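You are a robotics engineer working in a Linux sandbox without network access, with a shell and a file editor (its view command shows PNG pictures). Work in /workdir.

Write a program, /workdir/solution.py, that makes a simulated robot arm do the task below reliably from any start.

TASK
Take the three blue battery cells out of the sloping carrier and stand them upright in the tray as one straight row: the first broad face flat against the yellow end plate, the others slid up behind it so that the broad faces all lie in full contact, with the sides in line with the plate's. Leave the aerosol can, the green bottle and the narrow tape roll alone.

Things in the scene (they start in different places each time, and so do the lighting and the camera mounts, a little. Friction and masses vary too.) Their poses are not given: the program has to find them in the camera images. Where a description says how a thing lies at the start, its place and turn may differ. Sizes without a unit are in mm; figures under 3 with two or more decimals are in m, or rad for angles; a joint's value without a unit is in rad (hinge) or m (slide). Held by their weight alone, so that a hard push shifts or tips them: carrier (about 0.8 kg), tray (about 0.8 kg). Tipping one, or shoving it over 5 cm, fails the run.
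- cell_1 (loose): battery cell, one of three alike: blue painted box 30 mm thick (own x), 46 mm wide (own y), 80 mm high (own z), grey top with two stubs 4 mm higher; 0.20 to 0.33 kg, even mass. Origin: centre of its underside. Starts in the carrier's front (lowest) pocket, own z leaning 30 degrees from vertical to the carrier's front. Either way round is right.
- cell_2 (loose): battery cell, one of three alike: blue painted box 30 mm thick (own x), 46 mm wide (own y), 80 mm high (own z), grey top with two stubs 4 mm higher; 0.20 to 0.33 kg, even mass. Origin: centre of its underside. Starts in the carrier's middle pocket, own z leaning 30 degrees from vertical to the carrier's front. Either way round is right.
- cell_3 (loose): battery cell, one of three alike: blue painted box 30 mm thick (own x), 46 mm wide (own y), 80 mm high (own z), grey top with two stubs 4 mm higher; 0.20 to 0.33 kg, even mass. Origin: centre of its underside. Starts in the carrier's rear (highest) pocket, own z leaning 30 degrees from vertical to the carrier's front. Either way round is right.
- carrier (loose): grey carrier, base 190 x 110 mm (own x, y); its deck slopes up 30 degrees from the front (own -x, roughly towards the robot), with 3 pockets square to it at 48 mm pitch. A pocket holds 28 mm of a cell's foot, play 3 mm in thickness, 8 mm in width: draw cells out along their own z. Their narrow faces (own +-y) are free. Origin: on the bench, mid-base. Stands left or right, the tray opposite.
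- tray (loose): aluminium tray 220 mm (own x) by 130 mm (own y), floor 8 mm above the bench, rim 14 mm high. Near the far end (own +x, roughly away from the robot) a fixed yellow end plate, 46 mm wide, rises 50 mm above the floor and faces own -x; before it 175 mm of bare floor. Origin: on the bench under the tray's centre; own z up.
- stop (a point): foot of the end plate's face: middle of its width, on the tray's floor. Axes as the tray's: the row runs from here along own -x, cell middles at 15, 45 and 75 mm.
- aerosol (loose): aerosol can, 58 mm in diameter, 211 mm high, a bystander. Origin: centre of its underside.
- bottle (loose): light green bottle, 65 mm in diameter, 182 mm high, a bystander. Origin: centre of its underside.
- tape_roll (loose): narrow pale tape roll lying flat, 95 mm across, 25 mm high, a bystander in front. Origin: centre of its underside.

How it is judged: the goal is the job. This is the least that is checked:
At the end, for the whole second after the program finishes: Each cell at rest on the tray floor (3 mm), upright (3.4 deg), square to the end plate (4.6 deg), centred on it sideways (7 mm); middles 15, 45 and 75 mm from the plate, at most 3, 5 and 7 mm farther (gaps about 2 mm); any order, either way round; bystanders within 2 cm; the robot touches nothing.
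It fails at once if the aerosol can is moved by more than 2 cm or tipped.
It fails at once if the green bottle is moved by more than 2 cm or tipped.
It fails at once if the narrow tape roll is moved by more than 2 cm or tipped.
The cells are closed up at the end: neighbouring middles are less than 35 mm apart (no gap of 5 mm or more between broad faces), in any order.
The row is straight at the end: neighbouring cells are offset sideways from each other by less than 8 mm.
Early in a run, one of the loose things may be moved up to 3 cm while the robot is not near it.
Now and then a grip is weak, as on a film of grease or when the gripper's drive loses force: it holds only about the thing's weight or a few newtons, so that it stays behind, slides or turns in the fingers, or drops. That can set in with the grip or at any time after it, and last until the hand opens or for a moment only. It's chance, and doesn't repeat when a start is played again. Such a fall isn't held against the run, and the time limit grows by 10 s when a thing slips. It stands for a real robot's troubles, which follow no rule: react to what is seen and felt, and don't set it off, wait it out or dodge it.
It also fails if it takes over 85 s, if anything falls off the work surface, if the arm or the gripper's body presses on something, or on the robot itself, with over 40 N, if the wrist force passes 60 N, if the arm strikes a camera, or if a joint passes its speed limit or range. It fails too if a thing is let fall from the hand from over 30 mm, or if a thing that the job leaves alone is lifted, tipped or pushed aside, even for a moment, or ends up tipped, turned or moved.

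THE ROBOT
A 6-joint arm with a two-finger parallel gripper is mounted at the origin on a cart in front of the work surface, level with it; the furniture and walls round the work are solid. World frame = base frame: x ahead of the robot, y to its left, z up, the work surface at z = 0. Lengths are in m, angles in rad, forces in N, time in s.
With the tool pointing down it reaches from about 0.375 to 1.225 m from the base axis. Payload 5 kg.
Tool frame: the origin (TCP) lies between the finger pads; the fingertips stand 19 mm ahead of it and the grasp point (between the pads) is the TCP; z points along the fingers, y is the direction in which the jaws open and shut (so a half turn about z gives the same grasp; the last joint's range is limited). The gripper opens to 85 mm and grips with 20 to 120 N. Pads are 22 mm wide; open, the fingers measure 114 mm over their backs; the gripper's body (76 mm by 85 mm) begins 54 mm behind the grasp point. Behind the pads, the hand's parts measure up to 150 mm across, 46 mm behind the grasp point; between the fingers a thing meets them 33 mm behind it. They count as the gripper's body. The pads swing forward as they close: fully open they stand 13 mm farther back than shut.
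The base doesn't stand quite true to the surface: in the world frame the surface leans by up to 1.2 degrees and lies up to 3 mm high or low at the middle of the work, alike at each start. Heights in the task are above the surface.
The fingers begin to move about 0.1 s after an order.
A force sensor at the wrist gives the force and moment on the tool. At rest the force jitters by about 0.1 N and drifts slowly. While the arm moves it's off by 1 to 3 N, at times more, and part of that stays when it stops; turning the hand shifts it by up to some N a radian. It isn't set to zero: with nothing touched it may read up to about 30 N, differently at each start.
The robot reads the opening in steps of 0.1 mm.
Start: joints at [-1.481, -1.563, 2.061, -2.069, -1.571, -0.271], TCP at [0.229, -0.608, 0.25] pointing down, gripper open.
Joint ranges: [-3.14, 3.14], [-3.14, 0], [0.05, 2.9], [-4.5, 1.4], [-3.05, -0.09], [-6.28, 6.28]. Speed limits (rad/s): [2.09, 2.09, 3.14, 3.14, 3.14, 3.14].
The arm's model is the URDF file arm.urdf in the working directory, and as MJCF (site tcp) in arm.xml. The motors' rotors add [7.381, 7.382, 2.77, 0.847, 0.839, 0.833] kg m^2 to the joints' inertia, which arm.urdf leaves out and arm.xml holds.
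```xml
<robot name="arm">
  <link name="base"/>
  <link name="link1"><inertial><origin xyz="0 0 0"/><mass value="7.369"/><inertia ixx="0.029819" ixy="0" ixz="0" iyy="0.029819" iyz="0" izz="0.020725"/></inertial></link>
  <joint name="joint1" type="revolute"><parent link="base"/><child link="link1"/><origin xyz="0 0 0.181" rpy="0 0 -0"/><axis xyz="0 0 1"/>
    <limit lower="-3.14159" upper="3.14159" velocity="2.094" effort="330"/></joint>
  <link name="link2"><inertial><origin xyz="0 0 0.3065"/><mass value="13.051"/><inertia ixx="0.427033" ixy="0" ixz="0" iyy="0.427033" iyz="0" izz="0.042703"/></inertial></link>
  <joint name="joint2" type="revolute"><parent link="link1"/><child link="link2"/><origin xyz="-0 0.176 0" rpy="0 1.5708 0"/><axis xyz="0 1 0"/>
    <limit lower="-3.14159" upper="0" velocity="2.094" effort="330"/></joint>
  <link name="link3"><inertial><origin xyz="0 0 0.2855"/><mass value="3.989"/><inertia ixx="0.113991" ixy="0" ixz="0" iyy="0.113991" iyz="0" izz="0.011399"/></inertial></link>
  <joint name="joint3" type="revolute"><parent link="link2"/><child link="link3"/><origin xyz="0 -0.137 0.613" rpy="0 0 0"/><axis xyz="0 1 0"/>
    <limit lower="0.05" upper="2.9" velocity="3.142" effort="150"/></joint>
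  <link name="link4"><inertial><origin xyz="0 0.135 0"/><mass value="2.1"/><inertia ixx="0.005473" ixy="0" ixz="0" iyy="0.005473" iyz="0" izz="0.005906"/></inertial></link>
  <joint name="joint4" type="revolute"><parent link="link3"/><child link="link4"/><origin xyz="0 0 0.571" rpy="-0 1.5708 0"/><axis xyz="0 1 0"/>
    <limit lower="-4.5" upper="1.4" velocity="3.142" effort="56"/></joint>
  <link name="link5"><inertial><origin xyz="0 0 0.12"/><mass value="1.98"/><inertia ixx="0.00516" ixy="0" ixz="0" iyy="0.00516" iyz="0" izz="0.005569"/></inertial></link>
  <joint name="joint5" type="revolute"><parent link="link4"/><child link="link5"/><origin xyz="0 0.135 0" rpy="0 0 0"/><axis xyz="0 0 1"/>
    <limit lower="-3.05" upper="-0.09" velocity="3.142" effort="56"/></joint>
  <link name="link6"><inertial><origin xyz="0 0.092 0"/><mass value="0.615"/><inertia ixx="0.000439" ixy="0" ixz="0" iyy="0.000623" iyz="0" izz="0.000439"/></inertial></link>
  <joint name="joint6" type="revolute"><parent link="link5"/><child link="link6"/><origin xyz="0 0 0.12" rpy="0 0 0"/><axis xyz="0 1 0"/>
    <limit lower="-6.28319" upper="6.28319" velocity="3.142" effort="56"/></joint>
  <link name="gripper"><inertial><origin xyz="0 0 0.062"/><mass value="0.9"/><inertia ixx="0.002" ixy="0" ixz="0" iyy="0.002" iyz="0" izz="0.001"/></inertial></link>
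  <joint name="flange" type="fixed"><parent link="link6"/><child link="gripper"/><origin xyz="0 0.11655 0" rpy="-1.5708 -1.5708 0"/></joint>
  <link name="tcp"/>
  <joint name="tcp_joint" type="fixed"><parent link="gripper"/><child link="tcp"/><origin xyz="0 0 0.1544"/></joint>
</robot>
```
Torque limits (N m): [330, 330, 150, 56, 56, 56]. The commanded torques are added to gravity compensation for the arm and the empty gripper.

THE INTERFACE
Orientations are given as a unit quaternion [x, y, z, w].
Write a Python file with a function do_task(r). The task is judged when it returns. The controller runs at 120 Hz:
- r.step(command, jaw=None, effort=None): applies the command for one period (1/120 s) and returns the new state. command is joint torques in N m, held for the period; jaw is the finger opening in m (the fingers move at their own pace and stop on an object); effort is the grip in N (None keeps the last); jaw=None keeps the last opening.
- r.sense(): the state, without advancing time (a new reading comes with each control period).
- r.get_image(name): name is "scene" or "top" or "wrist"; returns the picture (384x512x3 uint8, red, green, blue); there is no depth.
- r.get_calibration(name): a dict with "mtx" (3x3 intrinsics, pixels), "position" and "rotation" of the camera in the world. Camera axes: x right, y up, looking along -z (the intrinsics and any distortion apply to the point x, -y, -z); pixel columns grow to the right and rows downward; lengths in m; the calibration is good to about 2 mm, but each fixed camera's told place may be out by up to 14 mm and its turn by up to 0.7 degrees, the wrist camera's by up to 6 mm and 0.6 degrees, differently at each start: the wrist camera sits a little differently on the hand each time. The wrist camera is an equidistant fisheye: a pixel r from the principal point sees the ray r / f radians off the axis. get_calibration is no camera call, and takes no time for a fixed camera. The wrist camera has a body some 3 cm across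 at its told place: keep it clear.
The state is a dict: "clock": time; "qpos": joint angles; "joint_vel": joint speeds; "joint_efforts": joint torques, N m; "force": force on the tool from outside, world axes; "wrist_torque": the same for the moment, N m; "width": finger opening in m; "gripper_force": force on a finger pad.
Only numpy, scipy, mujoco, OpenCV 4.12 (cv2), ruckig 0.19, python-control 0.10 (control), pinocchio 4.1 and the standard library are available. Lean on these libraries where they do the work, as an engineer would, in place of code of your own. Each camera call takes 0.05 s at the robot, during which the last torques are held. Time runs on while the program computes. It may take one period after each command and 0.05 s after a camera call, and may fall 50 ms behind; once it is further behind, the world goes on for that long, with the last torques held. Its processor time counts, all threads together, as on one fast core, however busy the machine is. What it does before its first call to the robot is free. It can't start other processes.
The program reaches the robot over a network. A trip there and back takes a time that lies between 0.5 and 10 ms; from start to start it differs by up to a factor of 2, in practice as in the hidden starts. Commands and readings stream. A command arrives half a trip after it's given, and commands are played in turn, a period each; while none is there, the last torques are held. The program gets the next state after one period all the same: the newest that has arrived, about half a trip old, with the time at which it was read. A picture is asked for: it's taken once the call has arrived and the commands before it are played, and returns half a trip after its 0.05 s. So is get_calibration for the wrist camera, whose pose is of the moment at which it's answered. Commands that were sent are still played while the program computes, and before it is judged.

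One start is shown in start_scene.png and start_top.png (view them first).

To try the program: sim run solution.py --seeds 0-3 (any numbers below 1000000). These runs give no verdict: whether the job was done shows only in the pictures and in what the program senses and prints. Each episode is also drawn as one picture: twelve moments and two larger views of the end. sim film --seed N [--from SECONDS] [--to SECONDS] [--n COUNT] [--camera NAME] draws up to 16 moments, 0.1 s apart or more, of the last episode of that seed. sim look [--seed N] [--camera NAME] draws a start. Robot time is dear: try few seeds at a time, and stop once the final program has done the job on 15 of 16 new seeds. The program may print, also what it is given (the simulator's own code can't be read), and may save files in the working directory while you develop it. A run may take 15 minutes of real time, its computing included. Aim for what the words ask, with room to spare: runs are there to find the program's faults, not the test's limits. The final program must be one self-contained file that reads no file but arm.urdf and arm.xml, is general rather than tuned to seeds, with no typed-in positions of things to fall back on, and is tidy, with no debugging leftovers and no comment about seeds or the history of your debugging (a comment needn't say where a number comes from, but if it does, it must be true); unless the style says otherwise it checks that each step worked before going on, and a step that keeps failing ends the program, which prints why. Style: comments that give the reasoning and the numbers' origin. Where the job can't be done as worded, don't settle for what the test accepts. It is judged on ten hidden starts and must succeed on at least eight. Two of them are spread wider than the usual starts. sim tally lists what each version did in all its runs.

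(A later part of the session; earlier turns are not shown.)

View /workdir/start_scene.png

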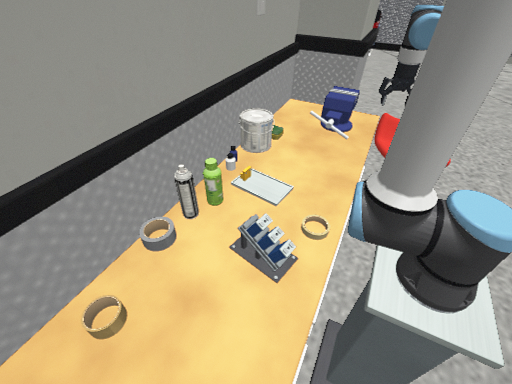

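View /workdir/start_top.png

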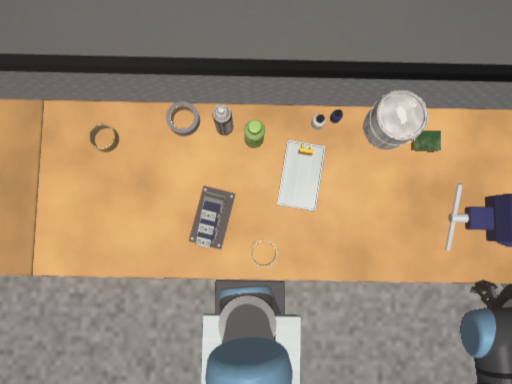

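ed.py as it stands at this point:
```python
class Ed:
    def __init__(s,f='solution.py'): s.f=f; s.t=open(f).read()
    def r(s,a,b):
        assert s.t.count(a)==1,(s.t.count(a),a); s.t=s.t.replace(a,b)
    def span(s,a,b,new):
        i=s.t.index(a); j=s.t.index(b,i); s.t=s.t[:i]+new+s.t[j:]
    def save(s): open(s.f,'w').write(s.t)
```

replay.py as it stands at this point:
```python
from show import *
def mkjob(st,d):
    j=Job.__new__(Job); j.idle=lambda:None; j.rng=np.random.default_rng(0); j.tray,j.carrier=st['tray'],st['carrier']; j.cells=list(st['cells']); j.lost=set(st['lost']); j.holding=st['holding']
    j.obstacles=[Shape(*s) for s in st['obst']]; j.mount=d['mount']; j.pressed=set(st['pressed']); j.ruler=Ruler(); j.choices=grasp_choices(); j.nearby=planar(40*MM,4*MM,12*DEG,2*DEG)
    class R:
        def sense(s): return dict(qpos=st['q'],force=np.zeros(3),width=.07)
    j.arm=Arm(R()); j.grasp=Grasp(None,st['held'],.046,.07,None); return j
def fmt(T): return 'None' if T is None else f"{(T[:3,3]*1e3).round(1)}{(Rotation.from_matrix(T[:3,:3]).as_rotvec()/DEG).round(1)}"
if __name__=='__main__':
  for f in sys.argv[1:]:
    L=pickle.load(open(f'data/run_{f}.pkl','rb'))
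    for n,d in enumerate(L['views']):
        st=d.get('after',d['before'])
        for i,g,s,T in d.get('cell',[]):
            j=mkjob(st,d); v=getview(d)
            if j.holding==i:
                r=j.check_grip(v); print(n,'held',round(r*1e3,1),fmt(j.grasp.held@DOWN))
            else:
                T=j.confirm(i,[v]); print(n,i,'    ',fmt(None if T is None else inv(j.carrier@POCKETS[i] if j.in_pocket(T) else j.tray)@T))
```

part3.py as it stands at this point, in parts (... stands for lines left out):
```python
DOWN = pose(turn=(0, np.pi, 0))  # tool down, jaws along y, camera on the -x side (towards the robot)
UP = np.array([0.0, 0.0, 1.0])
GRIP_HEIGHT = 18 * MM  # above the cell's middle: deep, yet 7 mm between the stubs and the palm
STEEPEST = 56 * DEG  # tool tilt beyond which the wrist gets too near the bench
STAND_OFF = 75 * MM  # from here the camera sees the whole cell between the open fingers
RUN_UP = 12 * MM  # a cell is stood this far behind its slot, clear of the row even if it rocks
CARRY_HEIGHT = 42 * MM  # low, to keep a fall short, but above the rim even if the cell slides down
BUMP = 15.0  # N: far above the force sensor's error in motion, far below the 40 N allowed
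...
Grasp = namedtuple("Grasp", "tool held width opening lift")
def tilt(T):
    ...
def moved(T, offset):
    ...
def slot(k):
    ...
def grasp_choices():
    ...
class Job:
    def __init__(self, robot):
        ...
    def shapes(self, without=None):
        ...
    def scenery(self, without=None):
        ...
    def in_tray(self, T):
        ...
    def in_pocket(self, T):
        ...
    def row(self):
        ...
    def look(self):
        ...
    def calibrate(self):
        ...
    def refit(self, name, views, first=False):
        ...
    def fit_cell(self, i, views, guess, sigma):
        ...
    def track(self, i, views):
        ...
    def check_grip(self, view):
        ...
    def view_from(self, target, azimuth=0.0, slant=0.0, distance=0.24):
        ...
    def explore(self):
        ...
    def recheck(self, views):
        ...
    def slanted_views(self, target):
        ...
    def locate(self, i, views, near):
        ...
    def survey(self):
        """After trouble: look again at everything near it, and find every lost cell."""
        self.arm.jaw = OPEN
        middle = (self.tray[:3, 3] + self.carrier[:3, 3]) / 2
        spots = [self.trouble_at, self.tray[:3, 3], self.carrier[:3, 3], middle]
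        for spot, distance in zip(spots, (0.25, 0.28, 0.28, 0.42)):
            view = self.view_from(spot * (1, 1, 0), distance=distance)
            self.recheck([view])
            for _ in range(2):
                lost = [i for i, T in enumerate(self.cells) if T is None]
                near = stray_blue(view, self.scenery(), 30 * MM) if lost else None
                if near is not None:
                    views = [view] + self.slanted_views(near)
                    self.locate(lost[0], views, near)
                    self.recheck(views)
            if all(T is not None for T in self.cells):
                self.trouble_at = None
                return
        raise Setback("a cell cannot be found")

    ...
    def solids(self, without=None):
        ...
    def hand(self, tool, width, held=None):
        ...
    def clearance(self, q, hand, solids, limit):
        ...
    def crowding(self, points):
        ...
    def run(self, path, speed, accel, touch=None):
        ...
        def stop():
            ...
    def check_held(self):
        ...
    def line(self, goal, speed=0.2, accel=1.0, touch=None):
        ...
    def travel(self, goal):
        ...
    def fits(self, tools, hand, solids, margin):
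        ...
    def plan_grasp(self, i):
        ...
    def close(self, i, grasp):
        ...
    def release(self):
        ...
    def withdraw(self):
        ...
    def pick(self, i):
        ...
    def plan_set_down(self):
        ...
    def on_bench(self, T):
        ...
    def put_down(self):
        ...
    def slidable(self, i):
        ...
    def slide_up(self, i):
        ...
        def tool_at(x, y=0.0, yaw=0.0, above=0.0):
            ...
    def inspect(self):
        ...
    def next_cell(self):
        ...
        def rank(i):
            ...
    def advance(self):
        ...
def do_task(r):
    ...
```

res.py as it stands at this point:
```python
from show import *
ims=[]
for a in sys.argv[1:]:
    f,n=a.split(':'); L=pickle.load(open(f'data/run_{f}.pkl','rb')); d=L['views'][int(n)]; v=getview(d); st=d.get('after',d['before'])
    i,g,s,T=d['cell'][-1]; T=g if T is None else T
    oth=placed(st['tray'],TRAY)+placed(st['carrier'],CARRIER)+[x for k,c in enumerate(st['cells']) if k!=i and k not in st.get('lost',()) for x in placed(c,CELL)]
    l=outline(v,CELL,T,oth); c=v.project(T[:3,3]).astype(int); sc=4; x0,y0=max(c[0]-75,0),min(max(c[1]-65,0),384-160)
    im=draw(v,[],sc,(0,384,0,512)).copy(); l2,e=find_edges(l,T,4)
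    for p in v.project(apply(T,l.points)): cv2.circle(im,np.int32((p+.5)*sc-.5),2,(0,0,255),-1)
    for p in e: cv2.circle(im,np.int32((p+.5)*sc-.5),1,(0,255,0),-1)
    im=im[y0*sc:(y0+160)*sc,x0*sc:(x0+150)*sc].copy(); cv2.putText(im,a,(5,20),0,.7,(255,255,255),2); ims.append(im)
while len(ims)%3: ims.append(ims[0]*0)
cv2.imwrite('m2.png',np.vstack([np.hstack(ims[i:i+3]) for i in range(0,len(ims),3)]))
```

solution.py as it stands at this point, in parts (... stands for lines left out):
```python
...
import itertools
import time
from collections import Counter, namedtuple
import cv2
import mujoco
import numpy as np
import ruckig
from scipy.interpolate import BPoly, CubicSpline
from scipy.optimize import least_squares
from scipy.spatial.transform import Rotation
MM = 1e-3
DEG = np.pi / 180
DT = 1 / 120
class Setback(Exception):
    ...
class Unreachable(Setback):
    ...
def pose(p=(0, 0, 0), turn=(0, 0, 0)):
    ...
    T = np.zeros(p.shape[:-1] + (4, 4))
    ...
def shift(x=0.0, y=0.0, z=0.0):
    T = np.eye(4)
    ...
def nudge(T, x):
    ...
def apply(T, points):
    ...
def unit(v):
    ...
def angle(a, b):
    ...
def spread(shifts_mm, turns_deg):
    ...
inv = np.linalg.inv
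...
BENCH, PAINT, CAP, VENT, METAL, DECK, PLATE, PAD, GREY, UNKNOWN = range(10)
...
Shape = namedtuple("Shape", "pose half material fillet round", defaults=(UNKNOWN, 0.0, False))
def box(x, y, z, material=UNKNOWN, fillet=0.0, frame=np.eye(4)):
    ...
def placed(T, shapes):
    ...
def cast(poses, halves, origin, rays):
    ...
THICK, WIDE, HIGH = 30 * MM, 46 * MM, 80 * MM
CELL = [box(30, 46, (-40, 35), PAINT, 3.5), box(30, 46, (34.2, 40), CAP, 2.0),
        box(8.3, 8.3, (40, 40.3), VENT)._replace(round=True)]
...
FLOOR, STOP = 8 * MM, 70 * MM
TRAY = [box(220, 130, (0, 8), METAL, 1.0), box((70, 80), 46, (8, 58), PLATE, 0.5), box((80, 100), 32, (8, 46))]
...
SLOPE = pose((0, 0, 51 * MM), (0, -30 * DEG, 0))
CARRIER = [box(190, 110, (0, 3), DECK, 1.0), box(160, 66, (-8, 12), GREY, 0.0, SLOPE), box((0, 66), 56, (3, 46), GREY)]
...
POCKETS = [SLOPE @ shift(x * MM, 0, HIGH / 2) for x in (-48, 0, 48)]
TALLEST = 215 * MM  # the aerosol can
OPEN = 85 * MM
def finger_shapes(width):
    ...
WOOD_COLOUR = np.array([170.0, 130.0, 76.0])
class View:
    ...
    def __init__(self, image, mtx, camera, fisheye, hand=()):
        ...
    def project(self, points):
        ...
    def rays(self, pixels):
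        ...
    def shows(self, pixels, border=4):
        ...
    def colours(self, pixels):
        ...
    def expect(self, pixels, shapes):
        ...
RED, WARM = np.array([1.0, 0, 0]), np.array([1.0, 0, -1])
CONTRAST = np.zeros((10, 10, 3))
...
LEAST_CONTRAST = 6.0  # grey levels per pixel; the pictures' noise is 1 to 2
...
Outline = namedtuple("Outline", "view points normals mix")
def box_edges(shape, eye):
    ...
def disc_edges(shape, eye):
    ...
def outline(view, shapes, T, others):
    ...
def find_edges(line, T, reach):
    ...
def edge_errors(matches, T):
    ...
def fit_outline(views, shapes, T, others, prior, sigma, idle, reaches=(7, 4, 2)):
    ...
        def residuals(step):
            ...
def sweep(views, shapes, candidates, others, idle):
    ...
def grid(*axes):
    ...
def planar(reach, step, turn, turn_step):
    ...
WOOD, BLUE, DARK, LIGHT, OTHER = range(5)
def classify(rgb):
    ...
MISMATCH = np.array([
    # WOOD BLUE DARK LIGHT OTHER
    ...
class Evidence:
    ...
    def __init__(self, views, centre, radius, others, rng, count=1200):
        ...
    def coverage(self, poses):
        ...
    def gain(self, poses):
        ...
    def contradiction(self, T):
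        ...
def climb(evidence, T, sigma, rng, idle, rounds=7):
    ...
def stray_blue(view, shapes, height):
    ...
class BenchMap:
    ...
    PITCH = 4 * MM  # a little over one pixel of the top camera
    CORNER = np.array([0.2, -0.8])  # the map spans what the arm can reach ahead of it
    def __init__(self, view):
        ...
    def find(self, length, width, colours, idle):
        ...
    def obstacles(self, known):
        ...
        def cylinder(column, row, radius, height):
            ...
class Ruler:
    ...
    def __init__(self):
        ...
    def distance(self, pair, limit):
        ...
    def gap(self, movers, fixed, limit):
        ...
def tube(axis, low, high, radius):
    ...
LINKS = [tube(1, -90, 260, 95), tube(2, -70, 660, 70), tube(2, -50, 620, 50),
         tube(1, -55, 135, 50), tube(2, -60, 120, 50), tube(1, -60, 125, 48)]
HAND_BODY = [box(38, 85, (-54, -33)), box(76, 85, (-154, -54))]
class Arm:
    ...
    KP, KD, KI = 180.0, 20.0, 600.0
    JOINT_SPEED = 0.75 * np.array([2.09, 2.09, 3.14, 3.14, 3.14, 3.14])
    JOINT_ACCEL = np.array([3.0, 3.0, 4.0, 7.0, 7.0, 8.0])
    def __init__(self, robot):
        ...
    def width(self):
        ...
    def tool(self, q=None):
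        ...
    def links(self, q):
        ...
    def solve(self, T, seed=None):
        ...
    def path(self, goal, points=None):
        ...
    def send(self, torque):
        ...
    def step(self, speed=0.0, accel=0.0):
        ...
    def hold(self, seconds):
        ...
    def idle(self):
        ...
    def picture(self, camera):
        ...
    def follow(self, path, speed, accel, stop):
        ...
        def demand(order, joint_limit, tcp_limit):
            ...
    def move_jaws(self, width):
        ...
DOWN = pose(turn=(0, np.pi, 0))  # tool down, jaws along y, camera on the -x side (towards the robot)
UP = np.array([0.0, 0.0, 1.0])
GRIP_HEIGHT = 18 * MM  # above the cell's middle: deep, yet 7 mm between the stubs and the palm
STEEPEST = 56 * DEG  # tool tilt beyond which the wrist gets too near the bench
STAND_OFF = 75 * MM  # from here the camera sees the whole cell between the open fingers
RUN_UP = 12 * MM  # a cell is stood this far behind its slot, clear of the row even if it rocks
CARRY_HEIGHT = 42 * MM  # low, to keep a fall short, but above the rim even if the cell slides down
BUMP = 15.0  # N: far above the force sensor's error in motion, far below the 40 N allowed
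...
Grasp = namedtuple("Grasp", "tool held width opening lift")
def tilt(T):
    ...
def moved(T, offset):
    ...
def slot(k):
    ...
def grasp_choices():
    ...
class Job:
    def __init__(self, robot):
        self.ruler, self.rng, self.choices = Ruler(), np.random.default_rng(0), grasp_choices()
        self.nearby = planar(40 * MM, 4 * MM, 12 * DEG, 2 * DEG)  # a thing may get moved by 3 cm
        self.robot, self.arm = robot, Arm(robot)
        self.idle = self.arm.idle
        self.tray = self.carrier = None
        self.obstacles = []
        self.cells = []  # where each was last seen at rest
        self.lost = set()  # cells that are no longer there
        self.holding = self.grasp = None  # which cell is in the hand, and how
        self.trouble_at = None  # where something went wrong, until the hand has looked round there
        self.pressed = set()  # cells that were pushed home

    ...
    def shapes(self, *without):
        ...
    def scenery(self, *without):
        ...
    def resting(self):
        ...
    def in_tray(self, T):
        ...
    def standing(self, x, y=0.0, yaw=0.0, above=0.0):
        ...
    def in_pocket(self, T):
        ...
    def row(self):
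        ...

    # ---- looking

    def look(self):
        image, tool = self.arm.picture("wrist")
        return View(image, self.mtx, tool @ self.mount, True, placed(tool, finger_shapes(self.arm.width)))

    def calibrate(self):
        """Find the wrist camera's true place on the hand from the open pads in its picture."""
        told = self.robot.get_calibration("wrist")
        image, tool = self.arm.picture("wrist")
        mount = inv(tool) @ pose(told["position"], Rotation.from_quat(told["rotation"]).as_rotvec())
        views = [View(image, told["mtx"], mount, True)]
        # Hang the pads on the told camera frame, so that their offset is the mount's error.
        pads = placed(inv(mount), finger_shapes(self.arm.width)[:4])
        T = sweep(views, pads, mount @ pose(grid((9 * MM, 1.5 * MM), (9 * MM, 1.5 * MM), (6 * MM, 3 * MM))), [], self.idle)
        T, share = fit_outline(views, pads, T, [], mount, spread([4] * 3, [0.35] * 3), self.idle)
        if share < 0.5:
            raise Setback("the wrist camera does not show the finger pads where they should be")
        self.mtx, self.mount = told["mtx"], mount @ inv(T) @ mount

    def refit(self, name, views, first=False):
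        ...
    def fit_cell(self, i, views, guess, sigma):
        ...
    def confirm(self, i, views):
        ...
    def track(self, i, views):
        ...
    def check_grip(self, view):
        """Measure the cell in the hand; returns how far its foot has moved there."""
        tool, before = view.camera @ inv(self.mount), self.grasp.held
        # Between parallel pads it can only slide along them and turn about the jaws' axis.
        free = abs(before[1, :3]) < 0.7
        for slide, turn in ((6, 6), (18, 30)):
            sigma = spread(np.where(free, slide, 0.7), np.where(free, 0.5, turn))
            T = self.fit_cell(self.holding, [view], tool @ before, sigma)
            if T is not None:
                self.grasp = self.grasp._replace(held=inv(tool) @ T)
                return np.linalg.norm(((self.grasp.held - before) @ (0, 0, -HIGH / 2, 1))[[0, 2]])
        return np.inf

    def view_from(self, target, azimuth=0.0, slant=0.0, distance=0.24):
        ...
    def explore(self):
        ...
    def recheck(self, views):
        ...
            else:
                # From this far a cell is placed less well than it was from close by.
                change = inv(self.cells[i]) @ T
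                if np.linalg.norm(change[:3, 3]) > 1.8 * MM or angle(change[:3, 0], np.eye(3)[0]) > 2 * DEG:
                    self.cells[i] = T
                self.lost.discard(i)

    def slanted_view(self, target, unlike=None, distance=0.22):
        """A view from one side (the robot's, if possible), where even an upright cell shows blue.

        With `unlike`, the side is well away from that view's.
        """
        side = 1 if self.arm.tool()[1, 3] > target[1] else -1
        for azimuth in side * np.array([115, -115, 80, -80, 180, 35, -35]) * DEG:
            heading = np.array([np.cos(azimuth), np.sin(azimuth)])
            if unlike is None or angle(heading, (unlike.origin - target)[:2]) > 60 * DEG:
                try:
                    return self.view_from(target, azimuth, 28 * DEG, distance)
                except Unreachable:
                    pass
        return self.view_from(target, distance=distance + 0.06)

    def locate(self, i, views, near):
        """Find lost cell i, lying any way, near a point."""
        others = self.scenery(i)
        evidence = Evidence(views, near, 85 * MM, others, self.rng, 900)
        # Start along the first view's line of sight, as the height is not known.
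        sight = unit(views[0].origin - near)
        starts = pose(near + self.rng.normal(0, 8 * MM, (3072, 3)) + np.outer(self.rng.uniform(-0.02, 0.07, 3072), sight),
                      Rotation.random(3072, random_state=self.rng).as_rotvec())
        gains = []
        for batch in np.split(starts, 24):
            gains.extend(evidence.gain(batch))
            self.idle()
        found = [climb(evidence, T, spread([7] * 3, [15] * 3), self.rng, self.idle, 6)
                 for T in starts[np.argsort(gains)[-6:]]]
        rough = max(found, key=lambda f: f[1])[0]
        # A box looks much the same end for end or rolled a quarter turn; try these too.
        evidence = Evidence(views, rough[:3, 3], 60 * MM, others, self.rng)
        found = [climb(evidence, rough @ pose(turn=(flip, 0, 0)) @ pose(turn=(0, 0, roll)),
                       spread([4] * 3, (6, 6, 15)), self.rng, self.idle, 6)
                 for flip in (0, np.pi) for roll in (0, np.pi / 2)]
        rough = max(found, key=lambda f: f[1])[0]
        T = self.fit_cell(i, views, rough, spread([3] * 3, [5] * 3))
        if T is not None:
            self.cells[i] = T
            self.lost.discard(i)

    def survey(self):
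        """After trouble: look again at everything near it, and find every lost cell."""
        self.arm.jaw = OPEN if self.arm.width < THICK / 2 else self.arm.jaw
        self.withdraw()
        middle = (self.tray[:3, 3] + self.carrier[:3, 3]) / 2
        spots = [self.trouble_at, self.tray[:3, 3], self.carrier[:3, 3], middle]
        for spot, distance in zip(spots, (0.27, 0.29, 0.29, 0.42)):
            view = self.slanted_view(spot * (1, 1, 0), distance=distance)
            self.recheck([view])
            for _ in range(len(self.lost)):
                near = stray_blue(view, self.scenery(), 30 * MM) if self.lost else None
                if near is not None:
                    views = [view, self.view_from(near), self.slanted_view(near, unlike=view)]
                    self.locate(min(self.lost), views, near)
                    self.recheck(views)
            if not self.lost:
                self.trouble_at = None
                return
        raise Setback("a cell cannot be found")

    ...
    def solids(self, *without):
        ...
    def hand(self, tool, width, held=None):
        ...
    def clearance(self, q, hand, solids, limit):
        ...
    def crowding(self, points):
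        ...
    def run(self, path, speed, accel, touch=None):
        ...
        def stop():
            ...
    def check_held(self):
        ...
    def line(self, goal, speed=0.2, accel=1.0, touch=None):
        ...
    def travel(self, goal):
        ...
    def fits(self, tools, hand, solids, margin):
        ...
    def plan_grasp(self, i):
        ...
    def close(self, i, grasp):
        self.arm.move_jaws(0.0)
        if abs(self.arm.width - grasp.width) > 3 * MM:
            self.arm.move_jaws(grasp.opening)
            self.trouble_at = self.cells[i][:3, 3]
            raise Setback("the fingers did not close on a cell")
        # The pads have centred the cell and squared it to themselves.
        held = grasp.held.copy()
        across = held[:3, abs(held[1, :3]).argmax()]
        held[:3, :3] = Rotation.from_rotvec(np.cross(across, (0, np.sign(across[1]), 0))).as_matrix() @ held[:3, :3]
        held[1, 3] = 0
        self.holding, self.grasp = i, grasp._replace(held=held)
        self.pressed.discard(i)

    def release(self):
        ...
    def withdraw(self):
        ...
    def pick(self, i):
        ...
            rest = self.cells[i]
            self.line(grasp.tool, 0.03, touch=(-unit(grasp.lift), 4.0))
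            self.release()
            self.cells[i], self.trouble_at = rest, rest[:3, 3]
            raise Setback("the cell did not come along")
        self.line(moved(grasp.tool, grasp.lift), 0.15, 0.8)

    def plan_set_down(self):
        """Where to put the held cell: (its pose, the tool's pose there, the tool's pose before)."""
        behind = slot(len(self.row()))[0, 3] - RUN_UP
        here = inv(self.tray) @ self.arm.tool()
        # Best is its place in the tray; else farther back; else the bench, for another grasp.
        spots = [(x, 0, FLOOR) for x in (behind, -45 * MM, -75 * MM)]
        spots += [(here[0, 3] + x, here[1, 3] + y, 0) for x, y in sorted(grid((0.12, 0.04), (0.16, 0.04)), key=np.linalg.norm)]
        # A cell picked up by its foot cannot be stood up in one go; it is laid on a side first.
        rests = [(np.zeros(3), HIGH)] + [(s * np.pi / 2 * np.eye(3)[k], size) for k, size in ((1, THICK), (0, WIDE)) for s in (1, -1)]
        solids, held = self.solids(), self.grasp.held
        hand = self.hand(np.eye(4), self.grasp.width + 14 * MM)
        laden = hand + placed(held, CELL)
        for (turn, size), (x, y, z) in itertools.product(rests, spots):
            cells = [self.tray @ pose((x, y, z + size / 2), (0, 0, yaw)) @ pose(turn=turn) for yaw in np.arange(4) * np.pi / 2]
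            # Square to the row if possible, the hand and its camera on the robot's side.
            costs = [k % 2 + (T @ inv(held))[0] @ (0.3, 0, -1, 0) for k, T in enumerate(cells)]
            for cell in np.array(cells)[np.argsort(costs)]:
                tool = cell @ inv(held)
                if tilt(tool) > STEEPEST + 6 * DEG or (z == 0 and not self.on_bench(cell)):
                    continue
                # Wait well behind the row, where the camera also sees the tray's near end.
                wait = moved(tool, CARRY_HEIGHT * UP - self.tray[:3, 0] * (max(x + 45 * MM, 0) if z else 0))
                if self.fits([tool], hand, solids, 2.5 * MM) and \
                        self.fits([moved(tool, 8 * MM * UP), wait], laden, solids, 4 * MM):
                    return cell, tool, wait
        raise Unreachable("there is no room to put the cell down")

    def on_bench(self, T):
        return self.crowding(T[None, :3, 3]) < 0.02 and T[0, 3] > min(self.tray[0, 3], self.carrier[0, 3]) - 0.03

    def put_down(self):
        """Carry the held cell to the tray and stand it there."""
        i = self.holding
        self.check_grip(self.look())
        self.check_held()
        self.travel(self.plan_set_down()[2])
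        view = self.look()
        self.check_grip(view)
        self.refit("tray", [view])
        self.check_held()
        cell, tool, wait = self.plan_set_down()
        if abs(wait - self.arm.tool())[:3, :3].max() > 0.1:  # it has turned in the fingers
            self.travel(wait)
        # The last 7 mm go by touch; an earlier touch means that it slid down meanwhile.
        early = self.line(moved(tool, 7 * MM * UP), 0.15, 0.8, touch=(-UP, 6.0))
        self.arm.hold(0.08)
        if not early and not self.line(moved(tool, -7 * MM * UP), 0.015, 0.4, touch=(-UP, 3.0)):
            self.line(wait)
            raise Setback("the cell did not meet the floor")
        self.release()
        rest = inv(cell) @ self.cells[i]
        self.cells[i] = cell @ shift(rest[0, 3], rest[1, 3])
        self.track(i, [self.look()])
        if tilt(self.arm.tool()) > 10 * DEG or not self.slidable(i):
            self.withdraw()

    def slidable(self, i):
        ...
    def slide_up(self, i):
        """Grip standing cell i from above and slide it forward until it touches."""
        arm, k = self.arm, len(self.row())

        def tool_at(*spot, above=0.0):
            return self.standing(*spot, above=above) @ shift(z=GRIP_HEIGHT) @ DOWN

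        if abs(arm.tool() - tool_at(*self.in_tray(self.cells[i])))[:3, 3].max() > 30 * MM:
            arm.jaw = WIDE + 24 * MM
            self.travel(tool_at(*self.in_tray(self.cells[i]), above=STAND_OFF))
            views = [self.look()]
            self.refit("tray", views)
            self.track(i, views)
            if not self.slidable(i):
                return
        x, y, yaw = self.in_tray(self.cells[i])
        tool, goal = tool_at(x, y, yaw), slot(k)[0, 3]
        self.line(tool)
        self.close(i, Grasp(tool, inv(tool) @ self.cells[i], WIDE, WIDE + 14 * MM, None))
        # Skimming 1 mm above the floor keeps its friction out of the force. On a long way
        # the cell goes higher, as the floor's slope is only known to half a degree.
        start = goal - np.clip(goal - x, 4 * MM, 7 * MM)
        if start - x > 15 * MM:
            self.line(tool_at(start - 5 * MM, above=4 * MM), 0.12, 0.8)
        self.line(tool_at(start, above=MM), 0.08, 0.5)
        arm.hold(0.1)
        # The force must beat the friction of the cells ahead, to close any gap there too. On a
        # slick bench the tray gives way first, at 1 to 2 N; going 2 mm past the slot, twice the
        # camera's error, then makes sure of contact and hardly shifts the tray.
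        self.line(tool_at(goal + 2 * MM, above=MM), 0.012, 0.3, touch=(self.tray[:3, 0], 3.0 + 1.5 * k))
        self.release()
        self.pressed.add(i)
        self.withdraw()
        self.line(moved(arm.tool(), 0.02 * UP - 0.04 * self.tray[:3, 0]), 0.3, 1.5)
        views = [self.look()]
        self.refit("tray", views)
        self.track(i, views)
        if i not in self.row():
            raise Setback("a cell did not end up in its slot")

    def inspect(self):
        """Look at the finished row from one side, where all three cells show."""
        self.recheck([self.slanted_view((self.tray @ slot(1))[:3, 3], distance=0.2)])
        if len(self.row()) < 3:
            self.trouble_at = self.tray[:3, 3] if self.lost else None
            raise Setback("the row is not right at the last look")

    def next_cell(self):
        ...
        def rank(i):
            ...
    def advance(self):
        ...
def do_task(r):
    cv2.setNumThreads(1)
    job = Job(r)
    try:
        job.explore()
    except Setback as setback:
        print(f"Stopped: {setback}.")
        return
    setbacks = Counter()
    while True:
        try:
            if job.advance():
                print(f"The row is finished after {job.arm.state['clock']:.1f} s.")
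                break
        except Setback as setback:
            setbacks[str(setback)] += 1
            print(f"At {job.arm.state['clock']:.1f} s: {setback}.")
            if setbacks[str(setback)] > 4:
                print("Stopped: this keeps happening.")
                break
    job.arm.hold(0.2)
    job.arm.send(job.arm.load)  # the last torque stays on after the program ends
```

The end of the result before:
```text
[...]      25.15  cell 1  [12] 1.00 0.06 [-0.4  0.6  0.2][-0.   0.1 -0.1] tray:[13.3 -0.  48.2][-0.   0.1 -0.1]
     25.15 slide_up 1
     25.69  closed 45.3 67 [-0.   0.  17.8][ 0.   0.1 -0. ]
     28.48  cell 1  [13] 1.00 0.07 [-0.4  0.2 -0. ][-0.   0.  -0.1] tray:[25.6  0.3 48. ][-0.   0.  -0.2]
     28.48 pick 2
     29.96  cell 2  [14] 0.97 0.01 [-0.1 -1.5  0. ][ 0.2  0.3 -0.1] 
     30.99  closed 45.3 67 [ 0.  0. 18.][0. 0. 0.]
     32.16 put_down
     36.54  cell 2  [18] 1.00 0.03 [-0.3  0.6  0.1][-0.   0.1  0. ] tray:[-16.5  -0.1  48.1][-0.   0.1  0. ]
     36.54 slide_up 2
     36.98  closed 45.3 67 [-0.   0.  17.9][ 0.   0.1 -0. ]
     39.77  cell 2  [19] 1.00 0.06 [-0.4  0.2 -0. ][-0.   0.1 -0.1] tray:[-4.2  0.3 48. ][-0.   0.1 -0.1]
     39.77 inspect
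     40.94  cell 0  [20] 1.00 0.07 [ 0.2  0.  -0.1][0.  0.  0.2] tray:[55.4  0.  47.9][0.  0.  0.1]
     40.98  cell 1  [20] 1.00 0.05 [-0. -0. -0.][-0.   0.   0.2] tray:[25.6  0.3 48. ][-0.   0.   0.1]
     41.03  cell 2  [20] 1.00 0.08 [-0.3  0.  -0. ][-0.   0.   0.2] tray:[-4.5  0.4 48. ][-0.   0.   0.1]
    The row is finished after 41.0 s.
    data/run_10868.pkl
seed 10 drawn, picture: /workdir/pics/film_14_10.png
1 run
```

```bash
cd /workdir; python - <<'E'
from ed import Ed
e=Ed()
e.span("    def slanted_view","    def locate",'''    def new_view(self, target, earlier=(), distance=0.23):
        """Look at a point from a reachable side unlike those of the `earlier` views.

        The first look is slanted, as an upright cell shows no blue from straight above.
        """
        side = 1 if self.arm.tool()[1, 3] > target[1] else -1
        ways = [(side * azimuth * DEG, 28 * DEG) for azimuth in (115, -115, 80, -80, 180, 40, -40, 0)]
        for farther, (azimuth, slant) in itertools.product((0, 0.08), [(0, 0)] + ways if earlier else ways):
            towards = (np.sin(slant) * np.cos(azimuth), np.sin(slant) * np.sin(azimuth), np.cos(slant))
            if all(angle(np.array(towards), view.camera[:3, :3] @ self.mount[2, :3] * -1) > 24 * DEG for view in earlier):
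                try:
                    return self.view_from(target, azimuth, slant, distance + farther)
                except Unreachable:
                    pass
        raise Unreachable("the camera cannot get a view")

''')
e.r("view.camera[:3, :3] @ self.mount[2, :3] * -1","-self.tool_of(view)[:3, 2]")
e.r("tool, before = view.camera @ inv(self.mount), self","tool, before = self.tool_of(view), self")
e.r("    def calibrate(self):","    def tool_of(self, view):\n        return view.camera @ inv(self.mount)\n\n    def calibrate(self):")
e.r("self.slanted_view(spot * (1, 1, 0), distance=distance)","self.new_view(spot * (1, 1, 0), distance=distance)")
e.r("views = [view, self.view_from(near), self.slanted_view(near, unlike=view)]","""views = [view]
                    while len(views) < 3:
                        views.append(self.new_view(near, views))""")
e.r("self.slanted_view((self.tray","self.new_view((self.tray")
e.span("    def plan_set_down","    def put_down",'''    def resting_places(self):
        """Poses in which the held cell could be put down, best first."""
        def turns(x, y, z, quarters, rest=(0, 0, 0)):
            cells = [self.tray @ pose((x, y, z), (0, 0, k * np.pi / 2)) @ pose(turn=rest) for k in quarters]
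            # Prefer the hand, and then its camera, on the robot's side.
            return sorted(cells, key=lambda T: (T @ inv(self.grasp.held))[0] @ (0.3, 0, -1, 0))

        # In line with the row: close behind its slot or, if the hand needs room, farther back.
        for x in (slot(len(self.row()))[0, 3] - RUN_UP, -45 * MM, -70 * MM):
            yield from turns(x, 0, FLOOR + HIGH / 2, (0, 2))
        # Failing that, anywhere with room for another grasp: upright or else (a cell
        # gripped by its foot cannot be stood up in one go) on a broad or a narrow face.
        here = (inv(self.tray) @ self.arm.tool())[:2, 3]
        spots = [(x, y) for x, y in here + sorted(grid((0.16, 0.04), (0.2, 0.04)), key=np.linalg.norm)
                 if self.roomy(apply(self.tray, np.array([[x, y, 0]])))]
        rests = [((0, 0, 0), HIGH)] + [(sign * np.pi / 2 * np.eye(3)[axis], size)
                                       for axis, size in ((1, THICK), (0, WIDE)) for sign in (1, -1)]
        for rest, size in rests:
            yield from turns(-55 * MM, 0, FLOOR + size / 2, range(4), rest)
            for x, y in spots[:8]:
                yield from turns(x, y, size / 2, range(4), rest)

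    def roomy(self, point):
        """Whether a point on the bench is no nearer its edge than the work, and 7 cm from everything."""
        probe = Shape(shift(*point[0] + 0.02 * UP), np.full(3, MM))
        return (point[0, 0] > min(self.tray[0, 3], self.carrier[0, 3]) - 0.03
                and self.ruler.gap([probe], self.shapes(), 0.08) > 0.07)

    def plan_set_down(self):
        """Where to put the held cell: (its pose, the tool's pose there, the tool's pose before)."""
        solids, held = self.solids(), self.grasp.held
        hand = self.hand(np.eye(4), self.grasp.width + 14 * MM)
        laden = hand + placed(held, CELL)
        for cell in self.resting_places():
            tool, (x, y) = cell @ inv(held), (inv(self.tray) @ cell)[:2, 3]
            # Wait well behind the row, where the camera also sees the tray's near end.
            back = max(x + 45 * MM, 0) if abs(y) < MM else 0
            wait = moved(tool, CARRY_HEIGHT * UP - back * self.tray[:3, 0])
            if (tilt(tool) < STEEPEST + 6 * DEG and self.fits([tool], hand, solids, 2.5 * MM)
                    and self.fits([moved(tool, 8 * MM * UP), wait], laden, solids, 4 * MM)):
                return cell, tool, wait
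        raise Unreachable("there is no room to put the cell down")

''')
e.r("""        if tilt(self.arm.tool()) > 10 * DEG or not self.slidable(i):
            self.withdraw()
""","""        if not (self.slidable(i) and self.astride(i)):
            self.withdraw()

    def sliding_grasp(self, *spot, above=0.0):
        """The tool's pose for gripping, straight from above, a cell that stands in the tray."""
        return self.standing(*spot, above=above) @ shift(z=GRIP_HEIGHT) @ DOWN

    def astride(self, i):
        \"\"\"Whether the open fingers are already about where they must be to slide cell i.\"\"\"
        off = inv(self.sliding_grasp(*self.in_tray(self.cells[i]))) @ self.arm.tool()
        return np.linalg.norm(off[:3, 3]) < 25 * MM and Rotation.from_matrix(off[:3, :3]).magnitude() < 20 * DEG
""") if False else None
e.r("""        if tilt(self.arm.tool()) > 10 * DEG or not self.slidable(i):
            self.withdraw()
""",'''        if not (self.slidable(i) and self.astride(i)):
            self.withdraw()

    def sliding_grasp(self, *spot, above=0.0):
        """The tool's pose for gripping, straight from above, a cell that stands in the tray."""
        return self.standing(*spot, above=above) @ shift(z=GRIP_HEIGHT) @ DOWN

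    def astride(self, i):
        """Whether the open fingers are already about where they must be to slide cell i."""
        off = inv(self.sliding_grasp(*self.in_tray(self.cells[i]))) @ self.arm.tool()
        return np.linalg.norm(off[:3, 3]) < 25 * MM and Rotation.from_matrix(off[:3, :3]).magnitude() < 20 * DEG
''')
e.span("        arm, k = self.arm, len(self.row())","            arm.jaw = WIDE","""        arm, k, tool_at = self.arm, len(self.row()), self.sliding_grasp
        if not self.astride(i):
""")
e.r("        self.pressed.discard(i)\n","""        self.pressed.discard(i)
        self.grips[i] += 1
""")
e.r("        self.pressed = set()","        self.grips = Counter()  # how often each cell was gripped: twice, if all goes well\n        self.pressed = set()")
e.span("    setbacks = Counter()","    job.arm.hold(0.2)",'''    setbacks = Counter()
    while max([0, *setbacks.values()]) < 5 and max([0, *job.grips.values()]) < 10:
        try:
            if job.advance():
                print(f"The row is finished after {job.arm.state['clock']:.1f} s.")
                break
        except Setback as setback:
            setbacks[str(setback)] += 1
            print(f"At {job.arm.state['clock']:.1f} s: {setback}.")
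    else:
        print("Stopped: the same step keeps failing, or one cell keeps needing another grip.")
''')
e.save()
E
cat > kin.py <<'E'
from replay import *
import glob, solution as S
from multiprocessing import Pool
from collections import Counter
scenes=[]
for f in (53118,60626,22464,1066,70814,28610,23394,20497,10868):
    L=pickle.load(open(f'data/run_{f}.pkl','rb')); scenes.append((L['views'][2]['after'],dict(mount=L['views'][2]['mount'])))
def trial(seed,verbose=False):
    rng=np.random.default_rng(seed); st,d=scenes[seed%len(scenes)]; j=mkjob(st,d); j.grips=Counter(); j.trouble_at=None; a=j.arm; a.state.update(clock=5.,width=.085)
    ob=[s for s in j.obstacles]; sg=np.sign(j.carrier[1,3])
    while True:
        j.tray=pose((rng.uniform(.45,.65),-sg*rng.uniform(.07,.3),0),(0,0,rng.uniform(-25,25)*DEG)); j.carrier=pose((rng.uniform(.42,.6),sg*rng.uniform(.1,.32),0),(0,0,rng.uniform(-40,40)*DEG))
        t,c=placed(j.tray,TRAY[:1]),placed(j.carrier,CARRIER[:1])
        if j.ruler.gap(t,ob+c,.03)>.015 and j.ruler.gap(c,ob,.03)>.015: break
    j.cells=[j.carrier@P for P in POCKETS]; a.q=a.solve(shift(*j.carrier[:2,3],.26)@DOWN)
    def step(*x): a.state['clock']+=DT; a.state['qpos']=a.q
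    a.step=step; a.idle=lambda:None
    def jaws(w): a.jaw=w; a.state['width']=w if w>0 else j.gw; a.state['clock']+=.4
    a.move_jaws=jaws
    _c=j.close
    def close(i,g): j.gw=g.width; _c(i,g)
    j.close=close
    class V: pass
    def look(): a.state['clock']+=.35; v=V(); v.camera=a.tool()@j.mount; return v
    j.look=look; j.refit=lambda *x,**k:True; j.confirm=lambda i,v:j.cells[i]; j.check_grip=lambda v:0.; j.recheck=lambda v:None
    _r=j.run
    def run(p,s,ac,touch=None):
        if touch is not None and s<.02: p=np.linspace(p[0],p[0]+(p[-1]-p[0])*(.5 if touch[0][2]<-.9 else 7/9),4)
        _r(p,s,ac,touch)
        if j.holding is None: a.state['width']=a.jaw
        return touch is not None and s<.02
    j.run=run
    drop=rng.integers(1,4) if seed%4 else 0; n=[0]; _pd=j.put_down; info=['']
    def pd():
        n[0]+=1
        if n[0]!=drop: return _pd()
        i=j.holding; j.holding=None; j.lost.add(i); p0=a.tool()[:3,3]; p1=apply(j.tray,np.array([[-.04,0,0]]))[0]
        for k in range(999):
            p=p0+(p1-p0)*rng.uniform(0,1.1)+rng.normal(0,.04,3); l=(inv(j.tray)@np.r_[p,1])
            kind=rng.choice(4,p=[.2,.35,.4,.05]); rest,size=[((0,0,0),HIGH),((0,np.pi/2,0),THICK),((np.pi/2,0,0),WIDE),((np.pi,0,0),.088)][kind]
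            T=pose((p[0],p[1],size/2+(FLOOR if abs(l[0])<.1 and abs(l[1])<.06 else 0)),(0,0,rng.uniform(-np.pi,np.pi)))@pose(turn=rest)
            if j.ruler.gap(placed(moved(T,MM*UP),CELL),j.shapes(),.01)>0 and p[0]>.35: break
        j.cells[i]=T; info[0]=f"{['up','broad','narrow','upside'][kind]} {T[:2,3].round(2)} top {T[:2,2].round(1)} gap {j.ruler.gap(placed(moved(T,MM*UP),CELL),j.shapes(),.05):.3f}"
        j.withdraw(); j.lost.clear(); vs=[]; tg=T[:3,3]
        while len(vs)<3: vs.append(j.new_view(tg,vs))
        a.state['clock']+=1.2
    j.put_down=pd
    if verbose:
        for nm in ('pick','put_down','slide_up'):
            def w(f,nm=nm):
                def g(*x): print(nm,x,round(a.state['clock'],1),fmt(j.grasp.held@DOWN) if j.holding is not None else fmt(inv(j.tray)@j.cells[x[0]])); return f(*x)
                return g
            setattr(j,nm,w(getattr(j,nm)))
    try:
        while not j.advance():
            if max([0,*j.grips.values()])>8: return seed,'loop',info[0],0
    except Setback as e:
        if verbose: raise
        return seed,str(e),info[0]+f' car {fmt(j.carrier)} grips {sum(j.grips.values())}',0
    return seed,'ok',info[0],a.state['clock']
if __name__=='__main__':
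    if len(sys.argv)==2: print(trial(int(sys.argv[1]),True)); sys.exit()
    R=Pool(4).map(trial,range(int(sys.argv[1]),int(sys.argv[2])),4)
    print(Counter(r[1] for r in R)); print('times',np.percentile([r[3] for r in R if r[3] and not r[2]],[50,100]),np.percentile([r[3] for r in R if r[3] and r[2]],[50,90,100]))
    for r in R:
        if r[1]!='ok': print(r)
E
export OMP_NUM_THREADS=1 OPENBLAS_NUM_THREADS=1; time python kin.py 0 240
```

```text
  File "<stdin>", line 78
    """The tool's pose for gripping, straight from above, a cell that stands in the tray."""
               ^
SyntaxError: unterminated string literal (detected at line 78)
multiprocessing.pool.RemoteTraceback: 
"""
Traceback (most recent call last):
  File "/workdir/kin.py", line 55, in trial
    while not j.advance():
              ~~~~~~~~~^^
  File "/workdir/solution.py", line 1319, in advance
    self.put_down()
    ~~~~~~~~~~~~~^^
  File "/workdir/kin.py", line 45, in pd
    while len(vs)<3: vs.append(j.new_view(tg,vs))
                               ^^^^^^^^^^
AttributeError: 'Job' object has no attribute 'new_view'
"""

The above exception was the direct cause of the following exception:

Traceback (most recent call last):
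  File "/workdir/kin.py", line 63, in <module>
    R=Pool(4).map(trial,range(int(sys.argv[1]),int(sys.argv[2])),4)
AttributeError: 'Job' object has no attribute 'new_view'

real	0m15.268s
user	0m56.464s
sys	0m0.275s
```

```bash
cd /workdir; python - <<'E'
from ed import Ed
e=Ed()
e.span("    def slanted_view","    def locate",'''    def new_view(self, target, earlier=(), distance=0.23):
        """Look at a point from a reachable side unlike those of the `earlier` views.

        The first look is slanted, as an upright cell shows no blue from straight above.
        """
        side = 1 if self.arm.tool()[1, 3] > target[1] else -1
        ways = [(side * azimuth * DEG, 28 * DEG) for azimuth in (115, -115, 80, -80, 180, 40, -40, 0)]
        for farther, (azimuth, slant) in itertools.product((0, 0.08), [(0, 0)] + ways if earlier else ways):
            towards = np.array([np.sin(slant) * np.cos(azimuth), np.sin(slant) * np.sin(azimuth), np.cos(slant)])
            if all(angle(towards, -self.tool_of(view)[:3, 2]) > 24 * DEG for view in earlier):
                try:
                    return self.view_from(target, azimuth, slant, distance + farther)
                except Unreachable:
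                    pass
        raise Unreachable("the camera cannot get a view")

''')
e.r("tool, before = view.camera @ inv(self.mount), self","tool, before = self.tool_of(view), self")
e.r("    def calibrate(self):","    def tool_of(self, view):\n        return view.camera @ inv(self.mount)\n\n    def calibrate(self):")
e.r("self.slanted_view(spot * (1, 1, 0), distance=distance)","self.new_view(spot * (1, 1, 0), distance=distance)")
e.r("views = [view, self.view_from(near), self.slanted_view(near, unlike=view)]","""views = [view]
                    while len(views) < 3:
                        views.append(self.new_view(near, views))""")
e.r("self.slanted_view((self.tray","self.new_view((self.tray")
e.span("    def plan_set_down","    def put_down",'''    def resting_places(self):
        """Poses in which the held cell could be put down, best first."""
        def turns(x, y, z, quarters, rest=(0, 0, 0)):
            cells = [self.tray @ pose((x, y, z), (0, 0, k * np.pi / 2)) @ pose(turn=rest) for k in quarters]
            # Prefer the hand, and then its camera, on the robot's side.
            return sorted(cells, key=lambda T: (T @ inv(self.grasp.held))[0] @ (0.3, 0, -1, 0))

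        # In line with the row: close behind its slot or, if the hand needs room, farther back.
        for x in (slot(len(self.row()))[0, 3] - RUN_UP, -45 * MM, -70 * MM):
            yield from turns(x, 0, FLOOR + HIGH / 2, (0, 2))
        # Failing that, anywhere with room for another grasp: upright or else (a cell
        # gripped by its foot cannot be stood up in one go) on a broad or a narrow face.
        here = (inv(self.tray) @ self.arm.tool())[:2, 3]
        spots = [(x, y) for x, y in here + sorted(grid((0.16, 0.04), (0.2, 0.04)), key=np.linalg.norm)
                 if self.roomy((self.tray @ (x, y, 0.02, 1))[:3])]
        rests = [((0, 0, 0), HIGH)] + [(sign * np.pi / 2 * np.eye(3)[axis], size)
                                       for axis, size in ((1, THICK), (0, WIDE)) for sign in (1, -1)]
        for rest, size in rests:
            yield from turns(-55 * MM, 0, FLOOR + size / 2, range(4), rest)
            for x, y in spots[:8]:
                yield from turns(x, y, size / 2, range(4), rest)

    def roomy(self, point):
        """Whether a point is 7 cm from everything, and no nearer the bench's edge than the work is."""
        self.idle()
        return (point[0] > min(self.tray[0, 3], self.carrier[0, 3]) - 0.03
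                and self.ruler.gap([box(2, 2, 2, frame=shift(*point))], self.shapes(), 0.08) > 0.07)

    def plan_set_down(self):
        """Where to put the held cell: (its pose, the tool's pose there, the tool's pose before)."""
        solids, held = self.solids(), self.grasp.held
        hand = self.hand(np.eye(4), self.grasp.width + 14 * MM)
        laden = hand + placed(held, CELL)
        for cell in self.resting_places():
            tool, (x, y) = cell @ inv(held), (inv(self.tray) @ cell)[:2, 3]
            # Wait well behind the row, where the camera also sees the tray's near end.
            back = max(x + 45 * MM, 0) if abs(y) < MM else 0
            wait = moved(tool, CARRY_HEIGHT * UP - back * self.tray[:3, 0])
            if (tilt(tool) < STEEPEST + 6 * DEG and self.fits([tool], hand, solids, 2.5 * MM)
                    and self.fits([moved(tool, 8 * MM * UP), wait], laden, solids, 4 * MM)):
                return cell, tool, wait
        raise Unreachable("there is no room to put the cell down")

''')
e.r("""        if tilt(self.arm.tool()) > 10 * DEG or not self.slidable(i):
            self.withdraw()
""",'''        if not (self.slidable(i) and self.astride(i)):
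            self.withdraw()

    def sliding_grasp(self, *spot, above=0.0):
        """The tool's pose for gripping, straight from above, a cell that stands in the tray."""
        return self.standing(*spot, above=above) @ shift(z=GRIP_HEIGHT) @ DOWN

    def astride(self, i):
        """Whether the open fingers are already about where they must be to slide cell i."""
        off = inv(self.sliding_grasp(*self.in_tray(self.cells[i]))) @ self.arm.tool()
        return np.linalg.norm(off[:3, 3]) < 25 * MM and Rotation.from_matrix(off[:3, :3]).magnitude() < 20 * DEG
''')
e.span("        arm, k = self.arm, len(self.row())","            arm.jaw = WIDE","""        arm, k, tool_at = self.arm, len(self.row()), self.sliding_grasp
        if not self.astride(i):
""")
e.r("        self.pressed.discard(i)\n","""        self.pressed.discard(i)
        self.grips[i] += 1
""")
e.r("        self.pressed = set()","        self.grips = Counter()  # how often each cell was gripped: twice, if all goes well\n        self.pressed = set()")
e.span("    setbacks = Counter()","    job.arm.hold(0.2)",'''    setbacks = Counter()
    while max([0, *setbacks.values()]) < 5 and max([0, *job.grips.values()]) < 10:
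        try:
            if job.advance():
                print(f"The row is finished after {job.arm.state['clock']:.1f} s.")
                break
        except Setback as setback:
            setbacks[str(setback)] += 1
            print(f"At {job.arm.state['clock']:.1f} s: {setback}.")
    else:
        print("Stopped: the same step keeps failing, or one cell keeps needing another grip.")
''')
e.save()
E
wc solution.py; grep -o "def [a-z_]*" solution.py | sort | uniq -d
export OMP_NUM_THREADS=1 OPENBLAS_NUM_THREADS=1; time python kin.py 0 240
```

```text
 1378  9152 69741 solution.py
def __init__
Counter({'ok': 189, 'no clear way to the goal': 34, 'loop': 11, 'there is no clear grasp on a cell': 3, 'there is no room to put the cell down': 3})
times [43.87 46.3 ] [54.9  63.26 72.28]
(0, 'no clear way to the goal', ' car [ 423.  -278.9    0. ][ 0.  0. 33.] grips 1', 0)
(2, 'there is no clear grasp on a cell', 'narrow [0.47 0.16] top [-0.9 -0.4] gap 0.006 car [436.5 232.    0. ][ 0.   0.  18.3] grips 5', 0)
(3, 'no clear way to the goal', 'broad [0.53 0.01] top [-0.8  0.6] gap 0.026 car [ 592.1 -162.5    0. ][ 0.   0.  11.9] grips 4', 0)
(7, 'no clear way to the goal', ' car [ 460.5 -166.     0. ][ 0.   0.  29.9] grips 1', 0)
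(9, 'no clear way to the goal', ' car [ 560.  -257.5    0. ][ 0.   0.  33.2] grips 1', 0)
(15, 'no clear way to the goal', ' car [428.1 225.8   0. ][  0.    0.  -28.3] grips 1', 0)
(17, 'loop', 'broad [0.54 0.05] top [-1. -0.] gap 0.006', 0)
(21, 'no clear way to the goal', 'up [ 0.46 -0.1 ] top [0. 0.] gap 0.020 car [ 436.  -238.8    0. ][ 0.   0.  38.5] grips 4', 0)
(23, 'no clear way to the goal', ' car [ 440.5 -243.7    0. ][ 0.   0.  28.3] grips 1', 0)
(32, 'no clear way to the goal', ' car [ 478.1 -251.1    0. ][ 0.   0.  37.8] grips 1', 0)
(38, 'no clear way to the goal', ' car [534.2 305.2   0. ][  0.    0.  -36.8] grips 1', 0)
(42, 'loop', 'narrow [ 0.56 -0.18] top [ 0.8 -0.6] gap 0.001', 0)
(47, 'loop', 'narrow [ 0.54 -0.25] top [ 0.3 -0.9] gap 0.001', 0)
(49, 'no clear way to the goal', ' car [532.3 244.3   0. ][  0.    0.  -38.9] grips 1', 0)
(52, 'no clear way to the goal', ' car [ 421.2 -221.1    0. ][ 0.   0.  37.5] grips 1', 0)
(55, 'no clear way to the goal', ' car [ 461.4 -208.4    0. ][ 0.   0.  20.3] grips 1', 0)
(57, 'there is no clear grasp on a cell', 'broad [0.48 0.06] top [-0.8  0.6] gap 0.006 car [ 481.3 -186.6    0. ][  0.    0.  -27.5] grips 3', 0)
(61, 'no clear way to the goal', ' car [ 547.6 -195.4    0. ][ 0.   0.  39.8] grips 1', 0)
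(70, 'there is no room to put the cell down', 'upside [ 0.47 -0.23] top [-0. -0.] gap 0.006 car [ 593.7 -262.9    0. ][ 0.   0.  -3.3] grips 4', 0)
(76, 'no clear way to the goal', ' car [483.  141.7   0. ][  0.    0.  -35.5] grips 1', 0)
(78, 'loop', 'broad [ 0.61 -0.01] top [0.2 1. ] gap 0.050', 0)
(83, 'there is no clear grasp on a cell', 'narrow [0.45 0.07] top [ 0.3 -1. ] gap 0.008 car [475.3 175.4   0. ][  0.    0.  -20.2] grips 1', 0)
(91, 'no clear way to the goal', ' car [ 472.7 -283.7    0. ][ 0.   0.  32.4] grips 1', 0)
(102, 'loop', 'broad [0.36 0.11] top [-0.2  1. ] gap 0.010', 0)
(103, 'loop', 'narrow [0.4  0.25] top [-0.9 -0.5] gap 0.038', 0)
(119, 'no clear way to the goal', ' car [445.8 266.5   0. ][  0.    0.  -38.1] grips 1', 0)
(124, 'no clear way to the goal', ' car [ 554.7 -244.2    0. ][ 0.   0.  35.1] grips 1', 0)
(129, 'no clear way to the goal', ' car [ 471.6 -142.7    0. ][ 0.   0.  37.1] grips 1', 0)
(130, 'loop', 'broad [0.44 0.15] top [-0.2  1. ] gap 0.012', 0)
(131, 'no clear way to the goal', 'narrow [ 0.48 -0.15] top [0.9 0.5] gap 0.050 car [ 432.8 -306.9    0. ][  0.    0.  -32.2] grips 6', 0)
(135, 'no clear way to the goal', 'narrow [ 0.5  -0.03] top [0.2 1. ] gap 0.018 car [ 597.7 -149.2    0. ][  0.    0.  -25.3] grips 4', 0)
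(139, 'there is no room to put the cell down', 'upside [ 0.53 -0.22] top [-0.  0.] gap 0.001 car [433.3 309.    0. ][  0.   0. -33.] grips 2', 0)
(142, 'no clear way to the goal', 'broad [0.5  0.11] top [0. 1.] gap 0.001 car [ 502.2 -221.8    0. ][ 0.   0.  24.6] grips 2', 0)
(146, 'no clear way to the goal', ' car [481.1 299.    0. ][  0.    0.  -27.3] grips 1', 0)
(153, 'no clear way to the goal', 'narrow [ 0.44 -0.16] top [-0.6  0.8] gap 0.050 car [ 421.5 -314.     0. ][  0.    0.  -21.3] grips 7', 0)
(154, 'there is no room to put the cell down', 'upside [0.51 0.25] top [0. 0.] gap 0.001 car [ 455.9 -299.6    0. ][  0.    0.  -33.7] grips 2', 0)
(169, 'loop', 'broad [0.54 0.14] top [1.  0.1] gap 0.017', 0)
(173, 'loop', 'narrow [ 0.44 -0.09] top [-1.  0.] gap 0.008', 0)
(179, 'no clear way to the goal', ' car [443.1 261.6   0. ][  0.    0.  -28.7] grips 1', 0)
(189, 'no clear way to the goal', 'broad [ 0.38 -0.12] top [-0.9 -0.4] gap 0.028 car [ 430.1 -232.     0. ][ 0.   0.  37.4] grips 5', 0)
(195, 'loop', 'broad [0.48 0.1 ] top [ 0.9 -0.5] gap 0.014', 0)
(199, 'no clear way to the goal', 'narrow [ 0.38 -0.08] top [ 0.5 -0.8] gap 0.041 car [ 444.1 -220.6    0. ][ 0.   0.  39.8] grips 5', 0)
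(203, 'no clear way to the goal', ' car [ 461.6 -169.7    0. ][ 0.  0. 29.] grips 1', 0)
(206, 'no clear way to the goal', 'broad [0.57 0.01] top [0.1 1. ] gap 0.050 car [477.9 296.1   0. ][  0.    0.  -31.4] grips 4', 0)
(208, 'no clear way to the goal', ' car [ 446.7 -231.8    0. ][ 0.   0.  32.9] grips 1', 0)
(210, 'no clear way to the goal', 'broad [0.51 0.17] top [-1.   0.1] gap 0.001 car [ 532.3 -166.8    0. ][ 0.  0. 35.] grips 2', 0)
(217, 'no clear way to the goal', ' car [ 420.6 -309.1    0. ][ 0.  0. 17.] grips 1', 0)
(221, 'loop', 'narrow [ 0.46 -0.1 ] top [-1.  -0.2] gap 0.012', 0)
(223, 'no clear way to the goal', 'narrow [0.6  0.03] top [0.2 1. ] gap 0.017 car [ 476.1 -253.7    0. ][  0.    0.  -23.7] grips 6', 0)
(225, 'no clear way to the goal', ' car [ 461.4 -244.5    0. ][ 0.   0.  32.5] grips 1', 0)
(234, 'no clear way to the goal', ' car [ 537.1 -319.5    0. ][ 0.   0.  29.6] grips 1', 0)

real	0m47.633s
user	3m3.510s
sys	0m0.275s
```

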